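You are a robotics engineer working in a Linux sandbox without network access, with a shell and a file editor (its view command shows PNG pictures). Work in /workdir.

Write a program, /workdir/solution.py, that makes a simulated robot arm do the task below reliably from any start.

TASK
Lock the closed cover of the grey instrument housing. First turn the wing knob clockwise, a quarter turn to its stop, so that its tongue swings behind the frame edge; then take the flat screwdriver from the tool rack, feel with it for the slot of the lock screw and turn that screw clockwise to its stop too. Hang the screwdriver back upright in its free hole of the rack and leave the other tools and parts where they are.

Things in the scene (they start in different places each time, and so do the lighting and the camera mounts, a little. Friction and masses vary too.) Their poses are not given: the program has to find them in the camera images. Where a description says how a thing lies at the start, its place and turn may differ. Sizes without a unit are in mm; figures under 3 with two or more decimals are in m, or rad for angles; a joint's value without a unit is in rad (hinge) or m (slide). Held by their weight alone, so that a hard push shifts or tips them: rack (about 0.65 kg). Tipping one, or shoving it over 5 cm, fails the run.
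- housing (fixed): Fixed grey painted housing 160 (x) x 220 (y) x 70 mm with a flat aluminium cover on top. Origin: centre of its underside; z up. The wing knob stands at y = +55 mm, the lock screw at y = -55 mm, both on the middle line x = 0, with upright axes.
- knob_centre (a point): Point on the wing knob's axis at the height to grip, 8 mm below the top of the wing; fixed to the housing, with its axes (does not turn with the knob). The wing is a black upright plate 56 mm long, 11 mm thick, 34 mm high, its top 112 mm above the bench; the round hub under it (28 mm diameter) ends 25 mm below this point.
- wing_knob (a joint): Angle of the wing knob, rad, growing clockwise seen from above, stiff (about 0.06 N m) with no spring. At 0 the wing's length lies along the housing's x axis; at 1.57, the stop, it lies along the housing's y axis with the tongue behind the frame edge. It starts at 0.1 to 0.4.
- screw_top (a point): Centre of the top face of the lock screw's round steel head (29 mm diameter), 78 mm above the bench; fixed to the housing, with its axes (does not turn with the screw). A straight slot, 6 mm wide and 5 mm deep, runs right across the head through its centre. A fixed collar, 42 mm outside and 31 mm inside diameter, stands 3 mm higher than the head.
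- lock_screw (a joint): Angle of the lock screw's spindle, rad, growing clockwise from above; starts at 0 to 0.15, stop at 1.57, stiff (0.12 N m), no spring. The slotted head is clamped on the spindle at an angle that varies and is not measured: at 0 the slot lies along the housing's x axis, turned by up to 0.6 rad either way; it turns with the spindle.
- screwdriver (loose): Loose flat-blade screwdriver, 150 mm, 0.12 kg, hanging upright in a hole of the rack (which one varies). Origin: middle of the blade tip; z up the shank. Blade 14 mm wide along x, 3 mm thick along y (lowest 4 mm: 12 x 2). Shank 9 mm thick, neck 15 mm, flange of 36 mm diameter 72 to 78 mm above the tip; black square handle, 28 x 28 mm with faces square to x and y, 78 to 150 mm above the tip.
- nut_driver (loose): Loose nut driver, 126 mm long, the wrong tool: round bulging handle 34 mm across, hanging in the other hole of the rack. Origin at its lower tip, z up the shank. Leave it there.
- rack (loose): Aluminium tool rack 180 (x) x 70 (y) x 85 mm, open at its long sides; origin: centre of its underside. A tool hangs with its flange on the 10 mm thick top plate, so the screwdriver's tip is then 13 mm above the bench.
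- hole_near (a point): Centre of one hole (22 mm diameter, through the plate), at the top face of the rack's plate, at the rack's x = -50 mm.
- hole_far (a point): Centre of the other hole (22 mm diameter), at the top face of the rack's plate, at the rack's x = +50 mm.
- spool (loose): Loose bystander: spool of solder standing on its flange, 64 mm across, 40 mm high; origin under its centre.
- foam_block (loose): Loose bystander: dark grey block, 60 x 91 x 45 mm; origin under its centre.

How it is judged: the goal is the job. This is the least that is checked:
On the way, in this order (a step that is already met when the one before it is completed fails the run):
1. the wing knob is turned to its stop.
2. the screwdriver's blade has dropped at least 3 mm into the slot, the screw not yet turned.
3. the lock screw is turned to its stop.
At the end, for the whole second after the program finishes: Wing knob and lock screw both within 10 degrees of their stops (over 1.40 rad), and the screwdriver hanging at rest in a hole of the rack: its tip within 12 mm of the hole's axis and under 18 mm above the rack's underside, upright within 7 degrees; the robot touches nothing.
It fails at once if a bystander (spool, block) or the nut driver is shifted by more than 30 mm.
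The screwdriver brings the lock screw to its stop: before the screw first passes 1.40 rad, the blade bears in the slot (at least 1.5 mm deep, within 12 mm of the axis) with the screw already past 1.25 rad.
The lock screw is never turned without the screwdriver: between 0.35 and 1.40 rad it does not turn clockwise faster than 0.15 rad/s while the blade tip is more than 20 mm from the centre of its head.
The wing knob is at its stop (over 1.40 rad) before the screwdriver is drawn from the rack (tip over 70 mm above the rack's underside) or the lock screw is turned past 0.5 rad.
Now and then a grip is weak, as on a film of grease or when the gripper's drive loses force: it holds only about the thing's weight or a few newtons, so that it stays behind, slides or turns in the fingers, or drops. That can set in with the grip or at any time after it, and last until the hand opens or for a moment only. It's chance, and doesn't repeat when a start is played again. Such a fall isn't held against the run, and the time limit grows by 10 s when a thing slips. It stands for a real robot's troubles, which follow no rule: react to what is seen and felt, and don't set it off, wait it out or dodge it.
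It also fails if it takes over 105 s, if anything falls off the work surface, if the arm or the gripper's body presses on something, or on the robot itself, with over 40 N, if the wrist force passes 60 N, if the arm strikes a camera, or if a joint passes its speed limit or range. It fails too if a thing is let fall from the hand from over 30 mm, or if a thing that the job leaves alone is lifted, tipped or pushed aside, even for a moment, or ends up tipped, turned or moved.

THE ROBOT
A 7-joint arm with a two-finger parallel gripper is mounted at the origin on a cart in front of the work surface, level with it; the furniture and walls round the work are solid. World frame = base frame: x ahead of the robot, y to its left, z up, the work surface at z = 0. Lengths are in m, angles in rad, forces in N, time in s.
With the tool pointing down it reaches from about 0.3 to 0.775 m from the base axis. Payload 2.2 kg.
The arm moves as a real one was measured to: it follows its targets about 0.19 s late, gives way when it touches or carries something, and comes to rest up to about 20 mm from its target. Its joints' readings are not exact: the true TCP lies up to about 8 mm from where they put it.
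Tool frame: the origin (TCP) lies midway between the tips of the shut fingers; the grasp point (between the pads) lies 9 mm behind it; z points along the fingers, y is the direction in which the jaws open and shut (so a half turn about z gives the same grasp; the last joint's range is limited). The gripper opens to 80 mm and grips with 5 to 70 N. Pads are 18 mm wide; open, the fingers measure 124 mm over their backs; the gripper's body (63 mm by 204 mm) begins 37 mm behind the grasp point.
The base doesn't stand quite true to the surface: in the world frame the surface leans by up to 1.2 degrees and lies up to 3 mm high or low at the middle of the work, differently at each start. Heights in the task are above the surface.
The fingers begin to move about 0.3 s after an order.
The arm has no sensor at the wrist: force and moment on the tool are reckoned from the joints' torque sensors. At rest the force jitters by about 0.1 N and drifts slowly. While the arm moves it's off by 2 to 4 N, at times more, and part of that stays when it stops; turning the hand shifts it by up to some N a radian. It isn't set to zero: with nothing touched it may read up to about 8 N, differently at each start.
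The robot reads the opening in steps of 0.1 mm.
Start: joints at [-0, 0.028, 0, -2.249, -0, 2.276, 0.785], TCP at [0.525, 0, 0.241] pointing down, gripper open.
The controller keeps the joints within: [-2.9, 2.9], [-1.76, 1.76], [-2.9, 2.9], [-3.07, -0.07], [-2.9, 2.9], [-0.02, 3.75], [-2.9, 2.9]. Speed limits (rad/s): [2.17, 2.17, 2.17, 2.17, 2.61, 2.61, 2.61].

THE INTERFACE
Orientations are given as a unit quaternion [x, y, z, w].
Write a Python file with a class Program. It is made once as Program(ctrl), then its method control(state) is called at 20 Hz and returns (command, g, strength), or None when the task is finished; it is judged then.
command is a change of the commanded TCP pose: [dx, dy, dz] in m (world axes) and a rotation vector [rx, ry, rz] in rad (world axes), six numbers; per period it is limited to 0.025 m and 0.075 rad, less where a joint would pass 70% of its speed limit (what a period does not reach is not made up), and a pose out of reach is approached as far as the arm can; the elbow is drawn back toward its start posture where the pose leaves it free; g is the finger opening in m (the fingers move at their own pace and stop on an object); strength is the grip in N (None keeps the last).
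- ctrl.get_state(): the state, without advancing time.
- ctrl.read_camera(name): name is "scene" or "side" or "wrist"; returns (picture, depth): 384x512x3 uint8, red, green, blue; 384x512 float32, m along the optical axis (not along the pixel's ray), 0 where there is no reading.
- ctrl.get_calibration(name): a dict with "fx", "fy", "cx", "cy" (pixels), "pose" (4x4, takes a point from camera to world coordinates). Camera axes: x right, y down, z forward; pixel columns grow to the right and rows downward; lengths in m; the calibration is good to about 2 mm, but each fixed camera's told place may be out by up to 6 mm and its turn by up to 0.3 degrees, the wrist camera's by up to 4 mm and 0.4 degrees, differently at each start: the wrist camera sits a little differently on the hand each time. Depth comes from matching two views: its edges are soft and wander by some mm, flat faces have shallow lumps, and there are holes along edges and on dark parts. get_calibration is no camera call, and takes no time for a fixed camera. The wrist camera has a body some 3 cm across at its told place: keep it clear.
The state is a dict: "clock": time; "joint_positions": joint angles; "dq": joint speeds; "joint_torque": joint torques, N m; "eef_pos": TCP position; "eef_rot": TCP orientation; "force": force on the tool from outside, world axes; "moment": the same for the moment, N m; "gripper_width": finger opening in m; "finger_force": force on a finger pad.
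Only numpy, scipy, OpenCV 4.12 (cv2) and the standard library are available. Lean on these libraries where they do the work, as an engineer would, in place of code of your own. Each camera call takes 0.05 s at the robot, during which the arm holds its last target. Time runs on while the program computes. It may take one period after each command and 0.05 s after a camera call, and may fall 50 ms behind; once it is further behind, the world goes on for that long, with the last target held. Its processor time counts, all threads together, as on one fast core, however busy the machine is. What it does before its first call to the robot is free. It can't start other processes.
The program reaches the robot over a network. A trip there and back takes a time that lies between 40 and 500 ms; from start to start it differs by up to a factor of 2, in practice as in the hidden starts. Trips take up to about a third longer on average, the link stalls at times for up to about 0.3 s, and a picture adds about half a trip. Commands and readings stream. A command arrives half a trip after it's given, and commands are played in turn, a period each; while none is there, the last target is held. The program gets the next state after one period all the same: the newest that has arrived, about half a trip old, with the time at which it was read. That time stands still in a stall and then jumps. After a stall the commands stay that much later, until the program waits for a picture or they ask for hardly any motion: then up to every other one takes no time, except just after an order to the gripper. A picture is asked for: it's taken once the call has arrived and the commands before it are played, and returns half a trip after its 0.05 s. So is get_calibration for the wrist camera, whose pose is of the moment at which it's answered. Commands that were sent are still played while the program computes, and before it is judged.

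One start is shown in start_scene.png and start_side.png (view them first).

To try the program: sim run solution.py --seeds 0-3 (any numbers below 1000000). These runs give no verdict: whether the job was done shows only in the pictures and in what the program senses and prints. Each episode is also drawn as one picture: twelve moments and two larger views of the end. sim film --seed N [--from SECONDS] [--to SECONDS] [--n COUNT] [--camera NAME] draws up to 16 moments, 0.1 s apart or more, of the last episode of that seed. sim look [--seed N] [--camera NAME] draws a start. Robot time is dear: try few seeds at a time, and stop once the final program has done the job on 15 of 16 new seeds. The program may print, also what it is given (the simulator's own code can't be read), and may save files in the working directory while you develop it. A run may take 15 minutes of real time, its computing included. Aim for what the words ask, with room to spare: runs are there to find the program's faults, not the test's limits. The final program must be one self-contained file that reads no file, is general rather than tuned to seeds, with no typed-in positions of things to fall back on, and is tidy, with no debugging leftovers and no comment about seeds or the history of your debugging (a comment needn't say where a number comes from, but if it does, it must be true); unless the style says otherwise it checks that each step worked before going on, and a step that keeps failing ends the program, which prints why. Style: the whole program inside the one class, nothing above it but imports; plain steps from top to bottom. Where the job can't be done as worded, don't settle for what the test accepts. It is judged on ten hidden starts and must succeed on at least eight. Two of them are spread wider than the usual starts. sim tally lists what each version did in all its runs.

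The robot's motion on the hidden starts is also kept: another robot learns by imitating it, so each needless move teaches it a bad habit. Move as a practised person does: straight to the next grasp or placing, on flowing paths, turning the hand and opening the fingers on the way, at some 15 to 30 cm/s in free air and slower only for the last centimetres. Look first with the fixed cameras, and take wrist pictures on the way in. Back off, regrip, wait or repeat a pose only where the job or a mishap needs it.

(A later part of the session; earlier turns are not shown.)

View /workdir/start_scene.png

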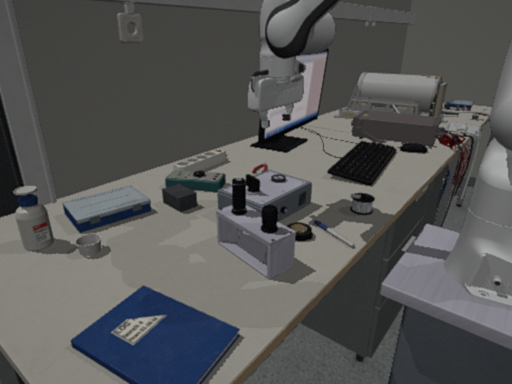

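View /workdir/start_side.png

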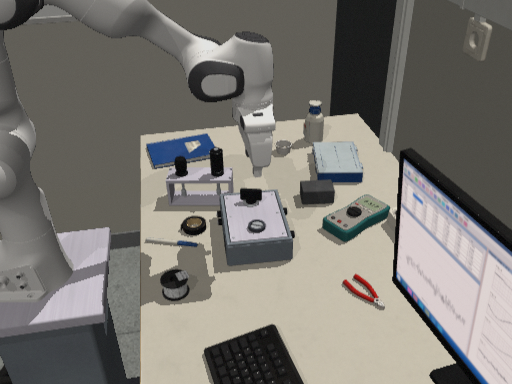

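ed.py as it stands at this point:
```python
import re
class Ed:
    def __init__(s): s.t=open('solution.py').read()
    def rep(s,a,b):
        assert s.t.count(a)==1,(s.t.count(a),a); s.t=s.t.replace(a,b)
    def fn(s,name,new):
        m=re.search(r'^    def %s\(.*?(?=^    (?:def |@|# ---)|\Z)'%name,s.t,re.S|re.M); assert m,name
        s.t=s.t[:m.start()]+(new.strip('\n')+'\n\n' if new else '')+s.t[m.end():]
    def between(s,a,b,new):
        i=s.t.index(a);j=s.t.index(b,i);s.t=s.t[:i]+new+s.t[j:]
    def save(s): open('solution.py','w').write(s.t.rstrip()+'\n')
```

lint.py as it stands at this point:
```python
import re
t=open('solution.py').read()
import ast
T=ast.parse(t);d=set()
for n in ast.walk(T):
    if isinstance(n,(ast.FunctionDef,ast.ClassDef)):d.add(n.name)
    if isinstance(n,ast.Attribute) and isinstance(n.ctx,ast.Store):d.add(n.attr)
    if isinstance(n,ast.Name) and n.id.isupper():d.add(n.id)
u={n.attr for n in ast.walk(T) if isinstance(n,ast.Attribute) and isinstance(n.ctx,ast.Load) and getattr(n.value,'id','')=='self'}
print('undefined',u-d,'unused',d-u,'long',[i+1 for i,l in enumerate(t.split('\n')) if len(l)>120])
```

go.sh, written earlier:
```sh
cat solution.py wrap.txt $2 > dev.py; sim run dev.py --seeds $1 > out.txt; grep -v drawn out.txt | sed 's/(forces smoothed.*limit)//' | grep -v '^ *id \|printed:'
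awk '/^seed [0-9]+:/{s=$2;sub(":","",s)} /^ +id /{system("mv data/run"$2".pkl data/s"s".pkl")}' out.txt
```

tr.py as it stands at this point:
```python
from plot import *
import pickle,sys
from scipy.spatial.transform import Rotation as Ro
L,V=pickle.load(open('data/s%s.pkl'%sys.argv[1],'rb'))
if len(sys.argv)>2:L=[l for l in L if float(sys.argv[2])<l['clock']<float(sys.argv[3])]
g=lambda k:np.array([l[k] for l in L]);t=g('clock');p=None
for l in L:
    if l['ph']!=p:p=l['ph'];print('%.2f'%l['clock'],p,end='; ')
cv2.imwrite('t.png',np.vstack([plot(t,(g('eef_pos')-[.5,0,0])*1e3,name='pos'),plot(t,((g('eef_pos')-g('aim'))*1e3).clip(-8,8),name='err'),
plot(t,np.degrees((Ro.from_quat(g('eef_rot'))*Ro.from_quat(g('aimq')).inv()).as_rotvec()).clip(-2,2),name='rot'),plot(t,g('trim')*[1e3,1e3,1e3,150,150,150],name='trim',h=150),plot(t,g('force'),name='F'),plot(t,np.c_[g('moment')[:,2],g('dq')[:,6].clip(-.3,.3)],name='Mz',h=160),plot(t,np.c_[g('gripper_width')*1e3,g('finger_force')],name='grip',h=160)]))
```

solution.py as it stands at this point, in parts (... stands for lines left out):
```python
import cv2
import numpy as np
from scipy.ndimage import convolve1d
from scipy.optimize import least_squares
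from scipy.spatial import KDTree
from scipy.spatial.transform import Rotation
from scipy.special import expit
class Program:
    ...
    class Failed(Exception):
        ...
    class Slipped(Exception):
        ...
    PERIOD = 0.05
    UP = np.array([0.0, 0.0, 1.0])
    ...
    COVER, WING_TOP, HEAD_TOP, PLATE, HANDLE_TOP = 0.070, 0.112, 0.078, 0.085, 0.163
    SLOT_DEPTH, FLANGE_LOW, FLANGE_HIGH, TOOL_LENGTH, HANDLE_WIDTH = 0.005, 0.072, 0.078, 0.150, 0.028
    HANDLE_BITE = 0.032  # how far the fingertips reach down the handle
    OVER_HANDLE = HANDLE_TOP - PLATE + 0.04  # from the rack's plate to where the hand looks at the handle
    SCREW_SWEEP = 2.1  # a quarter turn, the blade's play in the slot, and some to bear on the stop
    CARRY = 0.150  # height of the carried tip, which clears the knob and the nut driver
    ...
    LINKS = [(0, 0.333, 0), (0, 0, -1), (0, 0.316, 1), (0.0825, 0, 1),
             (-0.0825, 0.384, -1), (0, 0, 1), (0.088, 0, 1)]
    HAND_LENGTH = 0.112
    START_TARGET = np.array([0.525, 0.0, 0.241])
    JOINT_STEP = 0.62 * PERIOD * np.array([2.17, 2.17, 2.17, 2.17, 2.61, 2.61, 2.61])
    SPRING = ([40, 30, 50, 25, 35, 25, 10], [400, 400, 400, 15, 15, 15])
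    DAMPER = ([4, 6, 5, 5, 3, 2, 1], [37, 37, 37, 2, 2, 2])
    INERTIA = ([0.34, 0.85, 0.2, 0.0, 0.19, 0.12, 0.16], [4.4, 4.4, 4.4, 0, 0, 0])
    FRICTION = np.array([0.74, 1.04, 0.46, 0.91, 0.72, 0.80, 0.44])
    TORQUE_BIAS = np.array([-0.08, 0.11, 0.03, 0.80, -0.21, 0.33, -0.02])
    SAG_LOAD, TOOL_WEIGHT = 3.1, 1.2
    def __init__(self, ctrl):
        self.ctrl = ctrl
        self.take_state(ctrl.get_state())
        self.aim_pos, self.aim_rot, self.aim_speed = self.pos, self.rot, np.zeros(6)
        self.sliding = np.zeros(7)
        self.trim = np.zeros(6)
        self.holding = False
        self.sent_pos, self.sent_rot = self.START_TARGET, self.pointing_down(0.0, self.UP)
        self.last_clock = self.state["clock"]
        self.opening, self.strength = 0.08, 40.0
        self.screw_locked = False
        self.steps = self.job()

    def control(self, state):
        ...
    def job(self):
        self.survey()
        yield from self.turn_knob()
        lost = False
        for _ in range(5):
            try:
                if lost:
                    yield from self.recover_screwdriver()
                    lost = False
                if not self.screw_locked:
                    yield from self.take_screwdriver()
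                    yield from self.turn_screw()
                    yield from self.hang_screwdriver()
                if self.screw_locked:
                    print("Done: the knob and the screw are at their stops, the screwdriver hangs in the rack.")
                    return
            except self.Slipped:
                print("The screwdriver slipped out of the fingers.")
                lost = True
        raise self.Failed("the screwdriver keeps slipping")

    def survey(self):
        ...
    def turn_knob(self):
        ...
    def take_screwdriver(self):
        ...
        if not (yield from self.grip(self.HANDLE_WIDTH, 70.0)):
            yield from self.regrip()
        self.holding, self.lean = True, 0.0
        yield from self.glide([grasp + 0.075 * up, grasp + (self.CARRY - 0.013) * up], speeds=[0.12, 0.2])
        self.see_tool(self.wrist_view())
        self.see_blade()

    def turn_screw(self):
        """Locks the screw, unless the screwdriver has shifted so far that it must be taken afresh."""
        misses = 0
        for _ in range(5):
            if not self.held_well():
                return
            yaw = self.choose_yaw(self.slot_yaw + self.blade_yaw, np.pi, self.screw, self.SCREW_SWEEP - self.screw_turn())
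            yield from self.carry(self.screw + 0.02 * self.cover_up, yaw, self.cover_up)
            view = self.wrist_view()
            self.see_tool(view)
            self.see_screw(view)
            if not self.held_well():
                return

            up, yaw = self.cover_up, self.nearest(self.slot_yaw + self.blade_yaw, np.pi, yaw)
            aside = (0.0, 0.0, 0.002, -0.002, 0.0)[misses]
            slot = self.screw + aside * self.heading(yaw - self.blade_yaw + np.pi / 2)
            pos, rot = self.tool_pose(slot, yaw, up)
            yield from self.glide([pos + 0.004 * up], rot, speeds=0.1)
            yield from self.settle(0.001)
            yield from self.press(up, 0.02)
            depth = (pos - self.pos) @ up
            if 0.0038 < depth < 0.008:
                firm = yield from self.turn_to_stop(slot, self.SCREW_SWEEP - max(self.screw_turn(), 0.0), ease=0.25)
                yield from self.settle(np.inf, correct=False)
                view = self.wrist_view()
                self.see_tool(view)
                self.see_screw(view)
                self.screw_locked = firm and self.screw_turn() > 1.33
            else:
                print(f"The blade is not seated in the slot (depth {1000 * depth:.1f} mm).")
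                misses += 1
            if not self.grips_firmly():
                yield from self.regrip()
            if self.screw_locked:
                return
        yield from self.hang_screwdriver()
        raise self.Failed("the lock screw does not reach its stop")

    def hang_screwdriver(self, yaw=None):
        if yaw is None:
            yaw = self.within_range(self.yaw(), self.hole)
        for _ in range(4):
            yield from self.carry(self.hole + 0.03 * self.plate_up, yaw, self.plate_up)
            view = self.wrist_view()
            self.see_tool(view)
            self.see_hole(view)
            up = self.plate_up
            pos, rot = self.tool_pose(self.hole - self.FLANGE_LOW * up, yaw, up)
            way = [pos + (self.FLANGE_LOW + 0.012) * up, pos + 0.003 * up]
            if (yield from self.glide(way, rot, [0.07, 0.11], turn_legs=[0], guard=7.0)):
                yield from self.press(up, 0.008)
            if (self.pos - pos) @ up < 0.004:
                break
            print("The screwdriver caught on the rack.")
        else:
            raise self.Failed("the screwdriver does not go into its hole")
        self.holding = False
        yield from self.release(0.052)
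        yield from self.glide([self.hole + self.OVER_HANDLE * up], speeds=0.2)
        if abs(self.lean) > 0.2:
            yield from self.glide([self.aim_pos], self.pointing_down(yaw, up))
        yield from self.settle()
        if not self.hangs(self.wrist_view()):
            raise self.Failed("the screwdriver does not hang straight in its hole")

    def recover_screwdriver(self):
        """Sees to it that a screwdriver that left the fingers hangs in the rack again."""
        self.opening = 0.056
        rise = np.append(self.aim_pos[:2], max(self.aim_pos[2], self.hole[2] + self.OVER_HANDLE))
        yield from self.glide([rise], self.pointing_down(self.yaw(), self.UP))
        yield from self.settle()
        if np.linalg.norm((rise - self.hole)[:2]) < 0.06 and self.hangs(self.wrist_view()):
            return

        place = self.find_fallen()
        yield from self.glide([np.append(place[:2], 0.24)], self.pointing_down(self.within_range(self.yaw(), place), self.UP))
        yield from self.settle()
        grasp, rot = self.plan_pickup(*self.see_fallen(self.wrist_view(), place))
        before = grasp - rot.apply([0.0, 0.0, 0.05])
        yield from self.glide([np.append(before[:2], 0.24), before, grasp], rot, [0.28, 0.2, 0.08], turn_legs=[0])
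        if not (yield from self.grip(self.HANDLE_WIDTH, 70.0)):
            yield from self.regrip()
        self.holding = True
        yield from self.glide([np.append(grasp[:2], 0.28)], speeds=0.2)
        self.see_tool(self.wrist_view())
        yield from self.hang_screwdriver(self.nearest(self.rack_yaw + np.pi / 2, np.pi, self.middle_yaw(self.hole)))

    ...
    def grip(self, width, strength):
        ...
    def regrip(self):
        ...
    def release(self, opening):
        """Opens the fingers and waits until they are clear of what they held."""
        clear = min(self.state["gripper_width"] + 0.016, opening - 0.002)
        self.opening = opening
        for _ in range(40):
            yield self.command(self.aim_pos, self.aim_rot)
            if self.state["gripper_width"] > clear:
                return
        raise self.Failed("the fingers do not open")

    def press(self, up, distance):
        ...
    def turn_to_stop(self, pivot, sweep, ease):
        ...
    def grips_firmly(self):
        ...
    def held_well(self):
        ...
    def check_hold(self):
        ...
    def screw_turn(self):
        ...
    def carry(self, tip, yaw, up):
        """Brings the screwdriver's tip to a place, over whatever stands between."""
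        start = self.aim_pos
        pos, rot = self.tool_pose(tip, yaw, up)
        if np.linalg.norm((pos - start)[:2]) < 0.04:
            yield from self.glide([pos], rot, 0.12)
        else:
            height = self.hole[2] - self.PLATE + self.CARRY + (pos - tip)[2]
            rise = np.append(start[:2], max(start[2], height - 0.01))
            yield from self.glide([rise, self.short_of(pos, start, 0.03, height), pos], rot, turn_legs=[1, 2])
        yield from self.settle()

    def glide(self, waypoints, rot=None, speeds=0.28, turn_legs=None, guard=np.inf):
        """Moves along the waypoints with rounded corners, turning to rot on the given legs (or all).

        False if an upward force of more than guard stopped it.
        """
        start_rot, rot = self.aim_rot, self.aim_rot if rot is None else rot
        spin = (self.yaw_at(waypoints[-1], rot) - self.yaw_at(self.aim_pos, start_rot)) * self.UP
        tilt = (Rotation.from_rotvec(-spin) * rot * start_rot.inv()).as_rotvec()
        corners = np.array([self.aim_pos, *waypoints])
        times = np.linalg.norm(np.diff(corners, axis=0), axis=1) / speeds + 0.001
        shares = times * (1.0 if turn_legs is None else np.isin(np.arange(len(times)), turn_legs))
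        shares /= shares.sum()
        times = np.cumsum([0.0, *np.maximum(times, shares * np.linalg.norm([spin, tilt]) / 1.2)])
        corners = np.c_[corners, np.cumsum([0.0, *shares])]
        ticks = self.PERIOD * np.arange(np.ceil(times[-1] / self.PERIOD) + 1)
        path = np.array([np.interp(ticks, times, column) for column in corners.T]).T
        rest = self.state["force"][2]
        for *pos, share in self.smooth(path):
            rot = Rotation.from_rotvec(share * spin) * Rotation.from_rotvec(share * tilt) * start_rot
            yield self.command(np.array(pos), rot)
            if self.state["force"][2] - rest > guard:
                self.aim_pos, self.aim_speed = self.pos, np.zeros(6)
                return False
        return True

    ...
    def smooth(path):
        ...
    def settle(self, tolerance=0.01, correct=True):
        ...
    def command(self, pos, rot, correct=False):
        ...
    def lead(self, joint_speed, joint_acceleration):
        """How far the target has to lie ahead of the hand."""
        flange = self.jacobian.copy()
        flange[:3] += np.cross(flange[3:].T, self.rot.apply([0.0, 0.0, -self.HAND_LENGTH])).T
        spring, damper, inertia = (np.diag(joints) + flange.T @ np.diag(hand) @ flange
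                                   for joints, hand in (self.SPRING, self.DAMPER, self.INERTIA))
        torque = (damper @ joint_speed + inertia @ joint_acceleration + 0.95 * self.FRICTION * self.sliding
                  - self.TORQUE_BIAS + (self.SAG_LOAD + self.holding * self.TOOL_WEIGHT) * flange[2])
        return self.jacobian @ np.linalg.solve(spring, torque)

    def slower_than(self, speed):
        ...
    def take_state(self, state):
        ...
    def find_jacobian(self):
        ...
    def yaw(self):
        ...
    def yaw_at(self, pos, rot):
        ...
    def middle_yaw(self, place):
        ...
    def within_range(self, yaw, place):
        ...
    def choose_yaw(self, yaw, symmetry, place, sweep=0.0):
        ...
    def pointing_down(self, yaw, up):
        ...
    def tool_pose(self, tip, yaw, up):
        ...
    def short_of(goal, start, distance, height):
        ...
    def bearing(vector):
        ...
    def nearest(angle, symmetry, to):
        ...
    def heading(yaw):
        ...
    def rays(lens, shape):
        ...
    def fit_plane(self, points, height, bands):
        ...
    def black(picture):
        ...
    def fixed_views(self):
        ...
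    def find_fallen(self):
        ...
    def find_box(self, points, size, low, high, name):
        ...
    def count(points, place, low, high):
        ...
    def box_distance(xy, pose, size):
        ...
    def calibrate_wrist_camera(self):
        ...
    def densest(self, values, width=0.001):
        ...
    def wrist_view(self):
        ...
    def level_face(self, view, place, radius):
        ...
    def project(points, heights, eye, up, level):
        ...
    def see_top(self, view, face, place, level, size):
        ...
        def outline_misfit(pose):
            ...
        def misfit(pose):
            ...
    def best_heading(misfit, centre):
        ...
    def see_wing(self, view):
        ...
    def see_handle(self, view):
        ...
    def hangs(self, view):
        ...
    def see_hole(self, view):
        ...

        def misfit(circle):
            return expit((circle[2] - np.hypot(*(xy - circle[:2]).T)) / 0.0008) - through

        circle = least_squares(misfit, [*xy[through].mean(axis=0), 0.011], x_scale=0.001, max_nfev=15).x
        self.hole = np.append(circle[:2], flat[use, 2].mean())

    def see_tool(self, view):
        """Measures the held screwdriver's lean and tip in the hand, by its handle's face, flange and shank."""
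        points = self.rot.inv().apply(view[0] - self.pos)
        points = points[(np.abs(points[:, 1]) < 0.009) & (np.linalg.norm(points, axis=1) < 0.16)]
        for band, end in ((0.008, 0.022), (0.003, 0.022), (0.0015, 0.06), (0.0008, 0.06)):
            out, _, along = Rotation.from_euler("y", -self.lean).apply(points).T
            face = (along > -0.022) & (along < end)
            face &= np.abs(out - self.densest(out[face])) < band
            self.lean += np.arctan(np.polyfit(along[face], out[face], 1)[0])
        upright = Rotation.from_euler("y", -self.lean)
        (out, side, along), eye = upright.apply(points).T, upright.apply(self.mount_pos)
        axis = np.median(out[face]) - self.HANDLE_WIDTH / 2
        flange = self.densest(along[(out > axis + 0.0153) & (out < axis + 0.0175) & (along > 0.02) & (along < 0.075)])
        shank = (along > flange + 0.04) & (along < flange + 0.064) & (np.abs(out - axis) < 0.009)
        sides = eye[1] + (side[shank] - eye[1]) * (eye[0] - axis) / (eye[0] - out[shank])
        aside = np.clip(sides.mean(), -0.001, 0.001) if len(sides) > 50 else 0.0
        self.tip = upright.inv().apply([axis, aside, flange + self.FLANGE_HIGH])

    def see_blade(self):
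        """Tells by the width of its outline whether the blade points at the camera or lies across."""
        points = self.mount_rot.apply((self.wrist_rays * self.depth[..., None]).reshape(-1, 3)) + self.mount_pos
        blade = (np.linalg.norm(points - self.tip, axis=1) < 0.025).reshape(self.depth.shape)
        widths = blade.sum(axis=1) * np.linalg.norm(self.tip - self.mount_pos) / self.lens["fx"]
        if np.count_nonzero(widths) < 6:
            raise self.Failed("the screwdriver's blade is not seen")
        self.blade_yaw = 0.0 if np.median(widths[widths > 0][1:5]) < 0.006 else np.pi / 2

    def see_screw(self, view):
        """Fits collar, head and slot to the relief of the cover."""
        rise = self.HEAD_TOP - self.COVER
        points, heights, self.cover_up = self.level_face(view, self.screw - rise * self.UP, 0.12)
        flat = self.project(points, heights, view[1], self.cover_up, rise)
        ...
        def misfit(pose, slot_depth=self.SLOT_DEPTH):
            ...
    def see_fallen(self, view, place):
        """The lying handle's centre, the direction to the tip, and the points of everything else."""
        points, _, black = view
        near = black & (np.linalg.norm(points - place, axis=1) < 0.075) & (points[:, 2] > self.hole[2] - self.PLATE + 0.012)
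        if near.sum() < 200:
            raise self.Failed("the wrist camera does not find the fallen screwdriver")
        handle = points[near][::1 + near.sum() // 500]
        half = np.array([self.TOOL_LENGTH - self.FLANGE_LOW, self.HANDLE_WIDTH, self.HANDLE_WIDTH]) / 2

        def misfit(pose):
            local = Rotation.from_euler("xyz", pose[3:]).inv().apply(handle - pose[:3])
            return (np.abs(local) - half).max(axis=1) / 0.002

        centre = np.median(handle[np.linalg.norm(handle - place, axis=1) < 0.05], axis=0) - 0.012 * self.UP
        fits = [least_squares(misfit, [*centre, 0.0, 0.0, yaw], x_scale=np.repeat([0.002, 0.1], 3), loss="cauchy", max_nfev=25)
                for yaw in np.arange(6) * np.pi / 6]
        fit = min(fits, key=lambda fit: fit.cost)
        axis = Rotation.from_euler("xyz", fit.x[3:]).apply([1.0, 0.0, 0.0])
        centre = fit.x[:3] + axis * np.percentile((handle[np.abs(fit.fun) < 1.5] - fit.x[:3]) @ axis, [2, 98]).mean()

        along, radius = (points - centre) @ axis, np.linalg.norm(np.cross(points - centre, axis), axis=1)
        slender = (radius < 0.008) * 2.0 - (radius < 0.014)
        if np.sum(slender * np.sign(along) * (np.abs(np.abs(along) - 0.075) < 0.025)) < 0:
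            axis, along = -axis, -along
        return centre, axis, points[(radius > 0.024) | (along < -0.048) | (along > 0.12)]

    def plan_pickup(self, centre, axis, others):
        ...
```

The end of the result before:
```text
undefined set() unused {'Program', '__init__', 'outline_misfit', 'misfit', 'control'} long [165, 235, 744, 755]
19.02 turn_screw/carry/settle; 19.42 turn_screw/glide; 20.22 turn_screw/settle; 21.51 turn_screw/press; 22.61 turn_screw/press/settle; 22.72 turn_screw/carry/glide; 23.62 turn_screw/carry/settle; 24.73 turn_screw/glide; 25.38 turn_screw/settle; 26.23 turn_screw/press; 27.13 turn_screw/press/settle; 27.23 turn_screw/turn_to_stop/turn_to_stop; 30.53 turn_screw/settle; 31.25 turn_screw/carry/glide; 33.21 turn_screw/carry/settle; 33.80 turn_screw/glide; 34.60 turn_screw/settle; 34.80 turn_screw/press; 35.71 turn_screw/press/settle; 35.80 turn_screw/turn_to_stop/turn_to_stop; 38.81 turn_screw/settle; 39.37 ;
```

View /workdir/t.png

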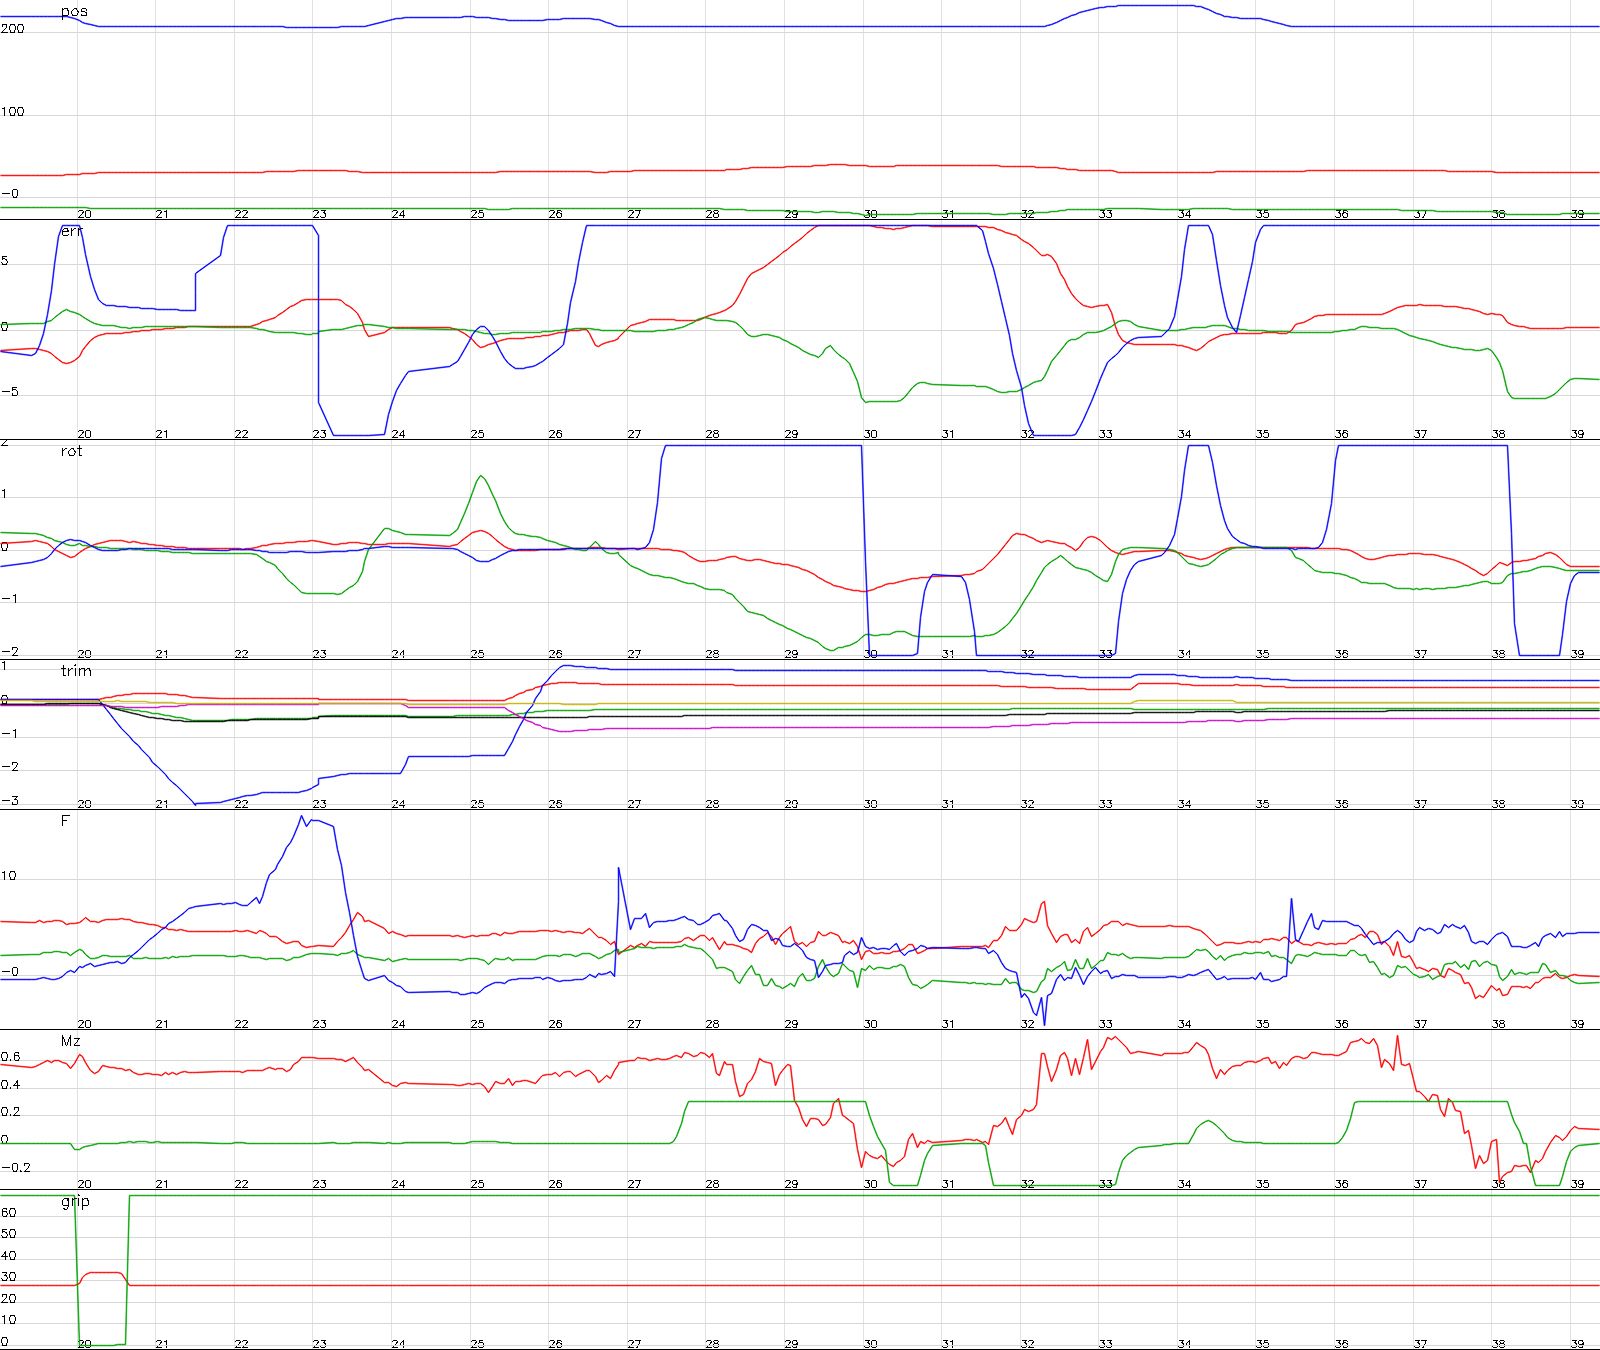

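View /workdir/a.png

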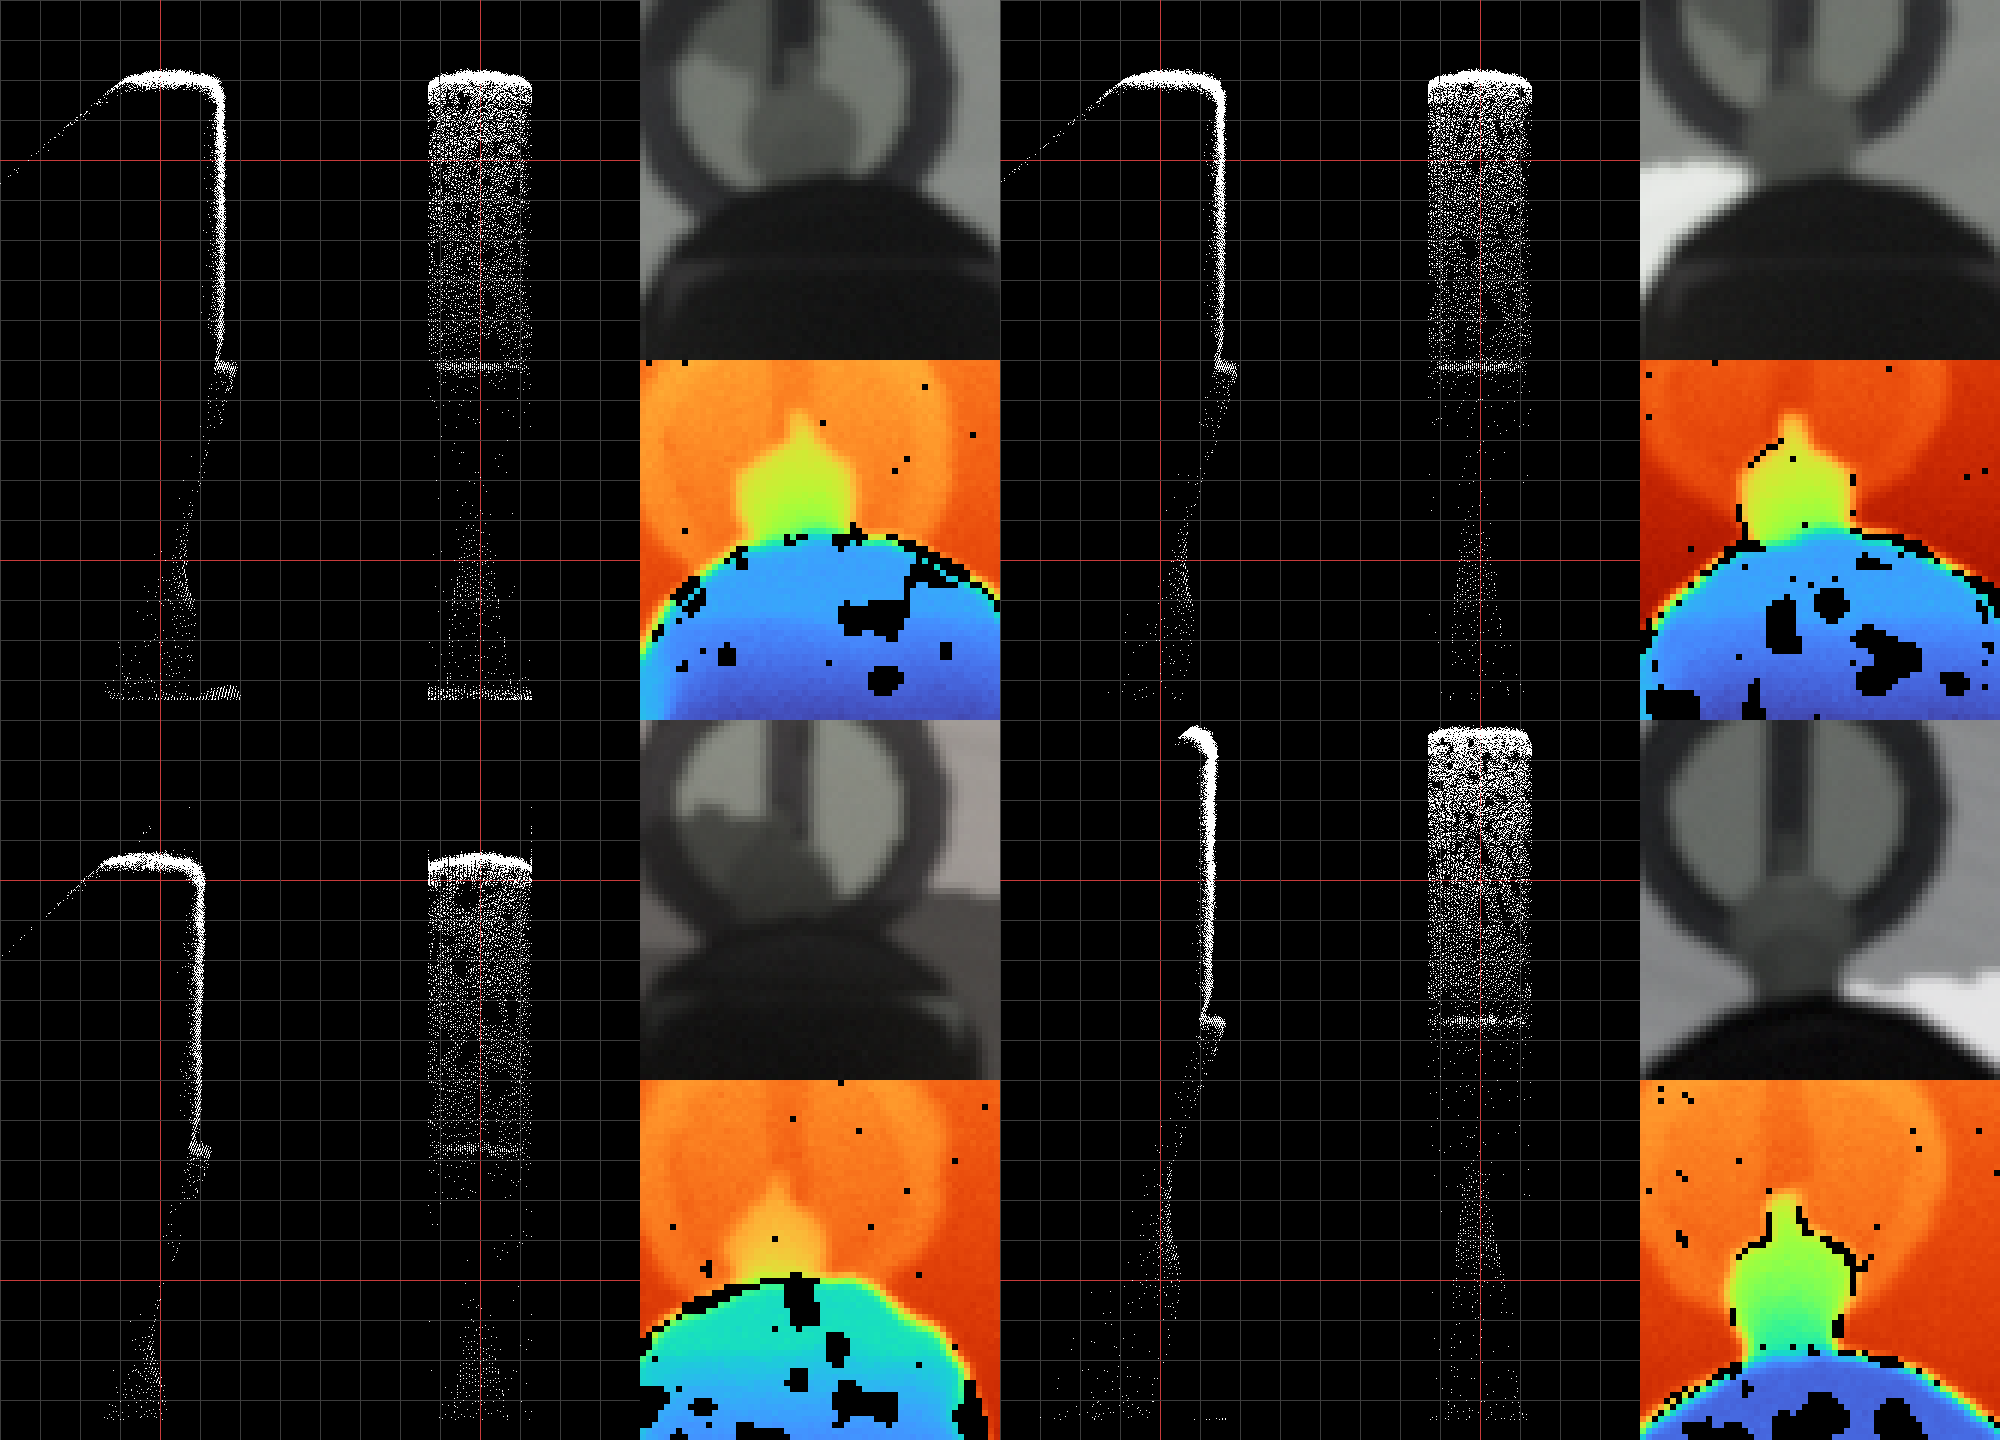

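```bash
cd /workdir; cat > e5.py <<'E'
from ed import Ed
e=Ed()
e.fn('see_tool','''
    def see_tool(self, view):
        """Measures the held screwdriver's lean and tip in the hand, by its handle's face, flange and shank."""
        points = self.rot.inv().apply(view[0] - self.pos)
        points = points[(np.abs(points[:, 1]) < 0.009) & (points[:, 2] > -0.042)]
        for band in (0.01, 0.003, 0.0015, 0.0008):
            out, _, along = Rotation.from_euler("y", -self.lean).apply(points).T
            handle = (np.abs(out) < 0.04) & (along < 0.07)
            if handle.sum() < 300:
                raise self.Failed("the screwdriver is not seen between the fingers")
            top = np.percentile(along[handle], 3)
            face = handle & (along > top + 0.01) & (along < top + 0.06)
            face &= np.abs(out - np.median(out[face])) < band
            self.lean += np.arctan(np.polyfit(along[face], out[face], 1)[0])
        upright = Rotation.from_euler("y", -self.lean)
        (out, side, along), eye = upright.apply(points).T, upright.apply(self.mount_pos)
        axis = np.median(out[face]) - self.HANDLE_WIDTH / 2

        flange = top + self.TOOL_LENGTH - self.FLANGE_HIGH
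        rim = (out > axis + 0.0153) & (out < axis + 0.0175) & (np.abs(along - flange) < 0.012)
        if rim.sum() >= 20:
            flange = self.densest(along[rim])
        shank = (along > flange + 0.04) & (along < flange + 0.064) & (np.abs(out - axis) < 0.009)
        sides = eye[1] + (side[shank] - eye[1]) * (eye[0] - axis) / (eye[0] - out[shank])
        aside = np.clip(sides.mean(), -0.001, 0.001) if len(sides) > 50 else 0.0
        self.tip = upright.inv().apply([axis, aside, flange + self.FLANGE_HIGH])
''')
e.rep('''            yield from self.glide([pos], rot, 0.12)
''','''            yield from self.glide([np.append(start[:2], pos[2])], speeds=0.12)
            yield from self.glide([pos], rot, 0.12)
''')
e.save()
E
python3 e5.py; cat > off.py <<'E'
import pickle,sys,numpy as np,cv2
from solution import Program
np.set_printoptions(precision=1,suppress=True)
def load(v):
    p=Program.__new__(Program);p.__dict__.update(v);p.wrist_rays=p.rays(p.lens,p.depth.shape)
    class C:
        read_camera=lambda s,n:(v['picture'],v['depth']);get_state=lambda s:v['state']
    p.ctrl=C();return p,p.wrist_view()
if __name__=='__main__':
  ims=[]
  for s in sys.argv[1:]:
    L,V=pickle.load(open('data/s%s.pkl'%s,'rb'))
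    for i,(n,v,w) in enumerate(V):
        if n=='turn_screw':
            p,view=load(v);p.lean=0.;p.see_tool(view);p.see_screw(view)
            print(s,i,p.tip*1e3,'%.1f'%np.degrees(p.lean),'turn %.1f'%np.degrees(p.screw_turn()),p.rot.inv().apply(p.pos+p.rot.apply(p.tip)-p.screw)*1e3)
            P=(p.wrist_rays*p.depth[...,None])@(p.rot*p.mount_rot).as_matrix().T+view[1];h=(P-p.screw)@p.cover_up
            I=cv2.applyColorMap(np.clip((h+.01)/.02*255,0,255).astype('u1'),cv2.COLORMAP_TURBO);I[p.depth==0]=0
            I=np.vstack([cv2.resize(k[145:245,215:315],None,fx=2.5,fy=2.5) for k in(v['picture'][...,::-1],I)]);cv2.putText(I,'%s/%d'%(s,i),(0,15),0,.5,(0,255,0));ims.append(I)
  while len(ims)%8:ims.append(0*ims[0])
  cv2.imwrite('a.png',np.vstack([np.hstack(ims[k:k+8]) for k in range(0,len(ims),8)]))
E
python3 off.py 13 16 12 14 6 7 8 9 10 11
```

View /workdir/a.png

```text
13 4 [  0.7  -0.6 118.7] 0.3 turn 0.5 [  3.9   0.5 -17.8]
13 5 [  2.1  -1.  130.1] 0.3 turn 0.1 [ 2.3 -0.3 -5.6]
13 6 [  1.5  -0.7 130.3] 0.1 turn 15.7 [-1.8 12.4  6.2]
13 7 [  1.9  -1.  129.8] 0.3 turn 19.5 [ -4.1  -0.5 -20.4]
13 8 [  1.1  -0.8 130. ] -0.0 turn 84.5 [-7.6  2.3  6. ]
16 4 [ -5.9   0.1 145.1] -1.0 turn 0.3 [-6.9 -1.3  5.3]
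12 4 [ -0.8  -0.2 118.8] -0.2 turn 1.1 [ -2.5  -1.6 -16.9]
12 5 [ -2.2  -0.5 113.4] -0.5 turn 1.6 [  0.   -0.7 -25.3]
12 6 [ -1.4   0.1 113.3] -0.1 turn 90.6 [ 5.  -1.   5.5]
14 4 [  0.5  -0.4 118.5] 0.4 turn -0.0 [ -2.3  -2.2 -17.5]
14 5 [ -1.2  -1.  121. ] -0.0 turn -2.5 [  0.2  -0.5 -17.2]
14 6 [ -0.7  -0.6 120.9] 0.2 turn 81.5 [ 3.5 -1.1  3.9]
6 4 [  0.3   0.3 117.9] -0.1 turn -2.4 [  3.6   3.  -18. ]
6 5 [ -0.3   0.1 118.3] -0.3 turn 81.9 [-3.2  1.6  4.1]
7 5 [  0.7  -0.5 118.7] 0.1 turn -2.8 [  4.2   0.8 -19.2]
7 6 [  0.5  -0.4 118.4] 0.1 turn 83.7 [ 1.4 -0.6  4.3]
8 4 [  0.7  -0.1 121.1] 0.0 turn -1.3 [  3.8  -0.6 -17. ]
8 5 [ -0.4   0.  120.7] -0.4 turn 84.6 [-1.2  1.2  3.8]
9 4 [ -0.2   0.1 118.7] 0.1 turn -2.7 [  2.3   2.7 -18.7]
9 5 [ -1.3  -0.7 118.8] -0.4 turn 90.2 [-2.8  1.8  4.4]
10 4 [  0.2  -0.8 118.7] -0.0 turn 0.1 [  5.6   0.3 -15.9]
10 5 [ -0.9  -0.7 118.3] -0.5 turn 89.3 [-1.6  0.7  3.9]
11 4 [  0.5  -0.5 118.3] -0.0 turn -2.7 [  4.4   0.  -19.4]
11 5 [  0.3  -0.7 118.5] -0.1 turn 81.1 [ 0.7 -0.3  4.4]
```

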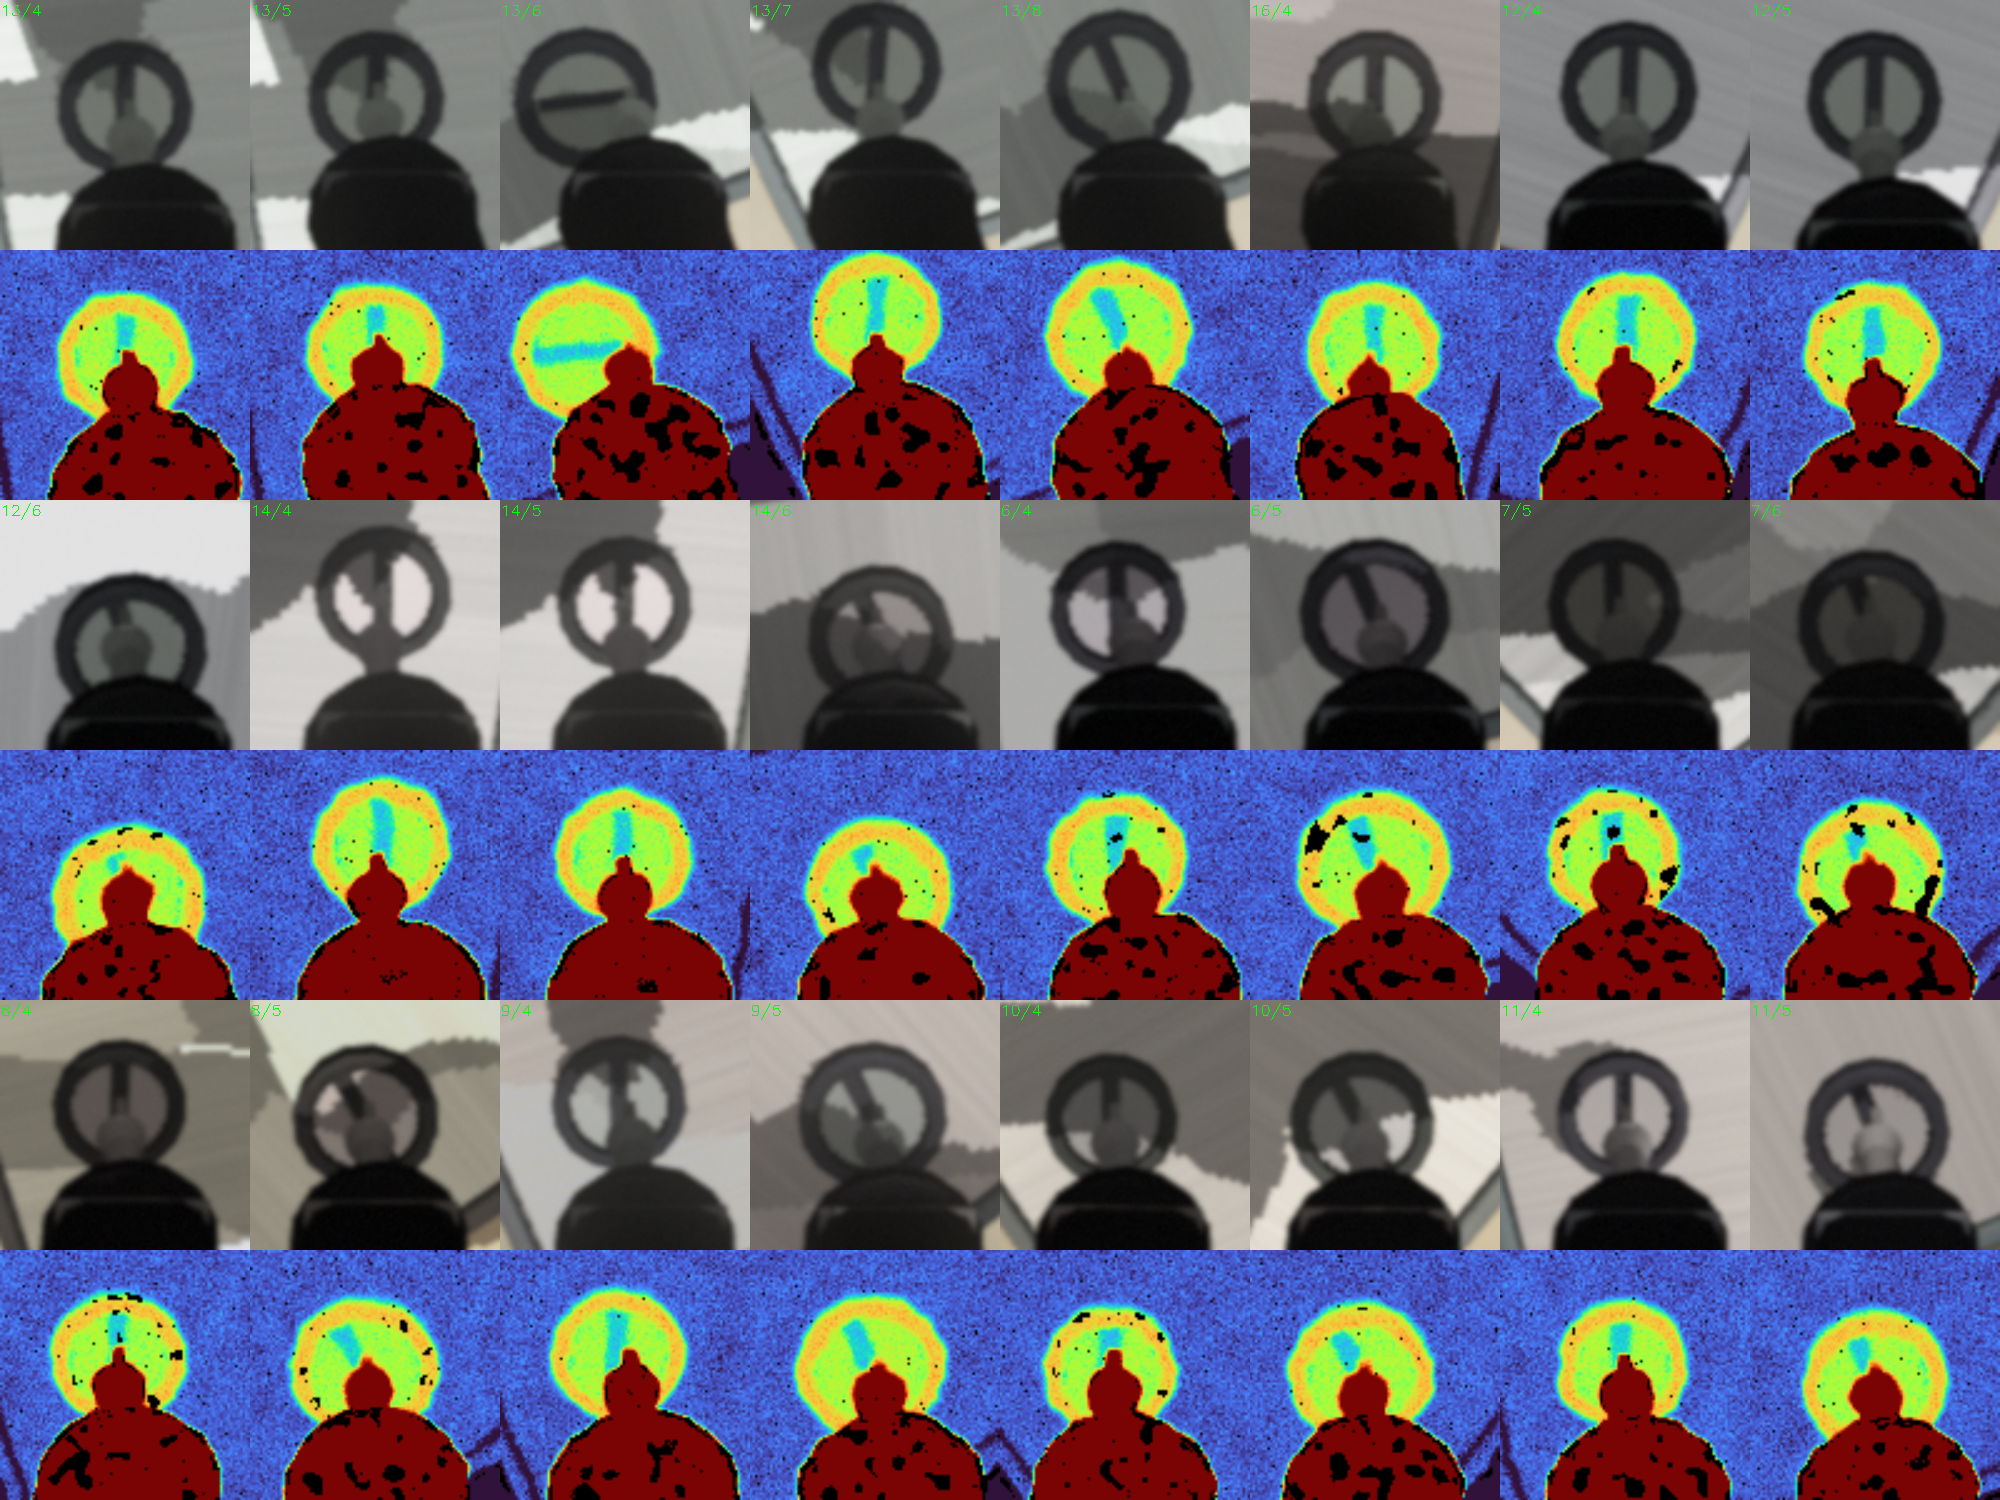

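```bash
cd /workdir; cat > e6.py <<'E'
from ed import Ed
e=Ed()
e.fn('press','''
    def press(self, goal, force):
        """Lowers the hand slowly to where the tool should touch, and bears down there with a force."""
        for pos in np.linspace(self.aim_pos, goal, 2 + int(np.linalg.norm(goal - self.aim_pos) / 0.0013))[1:]:
            yield self.command(pos, self.aim_rot)
        for share in np.minimum(np.arange(1, 10) / 5, 1.0):
            self.push = share * force
            yield self.command(goal, self.aim_rot)
        yield from self.settle(np.inf, correct=False)
        self.sliding = np.zeros(7)
''')
e.rep("        self.holding = False\n        self.sent_pos","        self.holding, self.push = False, 0.0\n        self.sent_pos")
e.rep('''        torque = (damper''','''        load = self.SAG_LOAD + self.holding * self.TOOL_WEIGHT - self.push
        torque = (damper''')
e.rep("(self.SAG_LOAD + self.holding * self.TOOL_WEIGHT) * flange","load * flange")
e.rep("self.press(up, 0.02)","self.press(pos - (self.SLOT_DEPTH + 0.001) * up, 6.0)")
e.rep("self.press(up, 0.008)","self.press(pos - 0.001 * up, 2.0)")
e.rep("        self.holding = False\n        yield from self.release(0.052)","        self.holding = False\n        yield from self.release(0.052)")
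e.rep("        self.opening = opening\n","        self.opening, self.push = opening, 0.0\n")
e.rep('''            yield self.command(np.array(pos), rot)
''','''            self.push = max(0.0, self.push - 2.0)
            yield self.command(np.array(pos), rot)
''')
e.rep('''            yaw = self.choose_yaw(self.slot_yaw + self.blade_yaw, np.pi, self.screw, self.SCREW_SWEEP - self.screw_turn())
''','''            sweep = self.SCREW_SWEEP - self.screw_turn()
            yaw = self.choose_yaw(self.slot_yaw + self.blade_yaw, np.pi, self.screw, sweep)
''')
e.rep('''        yield from self.glide([np.append(place[:2], 0.24)], self.pointing_down(self.within_range(self.yaw(), place), self.UP))
''','''        rot = self.pointing_down(self.within_range(self.yaw(), place), self.UP)
        yield from self.glide([np.append(place[:2], 0.24)], rot)
''')
e.rep('''        near = black & (np.linalg.norm(points - place, axis=1) < 0.075) & (points[:, 2] > self.hole[2] - self.PLATE + 0.012)
''','''        raised = points[:, 2] > self.hole[2] - self.PLATE + 0.012
        near = black & raised & (np.linalg.norm(points - place, axis=1) < 0.075)
''')
e.rep('''x_scale=np.repeat([0.002, 0.1], 3), loss="cauchy", max_nfev=25)
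                for yaw''','''x_scale=np.repeat([0.002, 0.1], 3),
                              loss="cauchy", max_nfev=25) for yaw''')
e.save()
E
python3 e6.py; python3 lint.py; sed -i 's/\[16,24,32,70\]\[s._id%4\]/[12,22,30][s._id%3]/' x.txt; bash go.sh 14-17 x.txt | grep -v 'screw d.*turned 0.0\|wing d'; grep drawn out.txt
```

```text
undefined set() unused {'outline_misfit', 'Program', 'misfit', '__init__', 'control'} long []
seed 14: ran (21.87 s, 0.8 s of it while the program computed)
  peaks : {'wrist_N': 2.22, 'joint_speed': 0.48}
    7.2 turn True 73.3 seat 0
    10.8 handle d [ 5.4 -3.3  2.7] -28.6
    14.6 tool [  0.6  -0.6 118.6] 0.3
    15.7 DROP 22
    The screwdriver slipped out of the fingers.
    20.4 FALLEN [ 646.4 -354.5   29.5] [ 653.6 -338.5   26.1] [ 23.5 -96.9   7.3]
    Stopped: there is no room to pick up the fallen screwdriver
seed 15: ran (23.94 s, 0.82 s of it while the program computed)
  peaks : {'wrist_N': 9.68, 'joint_speed': 0.65}
    7.8 turn True 81.3 seat 0
    12.3 handle d [11.4  8.6  3.7] 23.7
    16.1 tool [  0.6   0.4 118.5] 0.2
    17.6 DROP 30
    The screwdriver slipped out of the fingers.
    22.5 FALLEN [ 575.3 -360.1   28.6] [ 544.1 -350.4   11.3] [91.5 40.2  1.2]
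    Stopped: there is no room to pick up the fallen screwdriver
seed 16: ran (22.22 s, 0.79 s of it while the program computed)
  peaks : {'wrist_N': 2.39, 'joint_speed': 0.37}
    7.4 turn True 81.3 seat 0
    11.7 handle d [5.9 2.2 7.2] 13.9
    15.5 tool [  0.7  -0.2 118.6] 0.2
    16.6 DROP 22
    The screwdriver slipped out of the fingers.
    20.8 FALLEN [ 559.4 -197.6   27.6] [ 570.1 -193.9   27.4] [ 49.2 -86.8   7.1]
    Stopped: there is no room to pick up the fallen screwdriver
seed 17: ran (23.22 s, 0.81 s of it while the program computed)
  peaks : {'wrist_N': 2.96, 'joint_speed': 0.63}
    7.6 turn True 72.6 seat 0
    12.0 handle d [ 4.3  0.1 11.6] -15.0
    15.9 tool [ -0.7  -0.4 118.7] -0.1
    17.3 DROP 30
    The screwdriver slipped out of the fingers.
    21.7 FALLEN [ 581.2 -111.3   99.4] [597.1 -86.2  95.2] [45.5 87.9 14.4]
    Stopped: there is no room to pick up the fallen screwdriver
4 run
seed 14 drawn, picture: /workdir/pics/film_44_14.png
seed 15 drawn, picture: /workdir/pics/film_44_15.png
seed 16 drawn, picture: /workdir/pics/film_44_16.png
seed 17 drawn, picture: /workdir/pics/film_44_17.png
```

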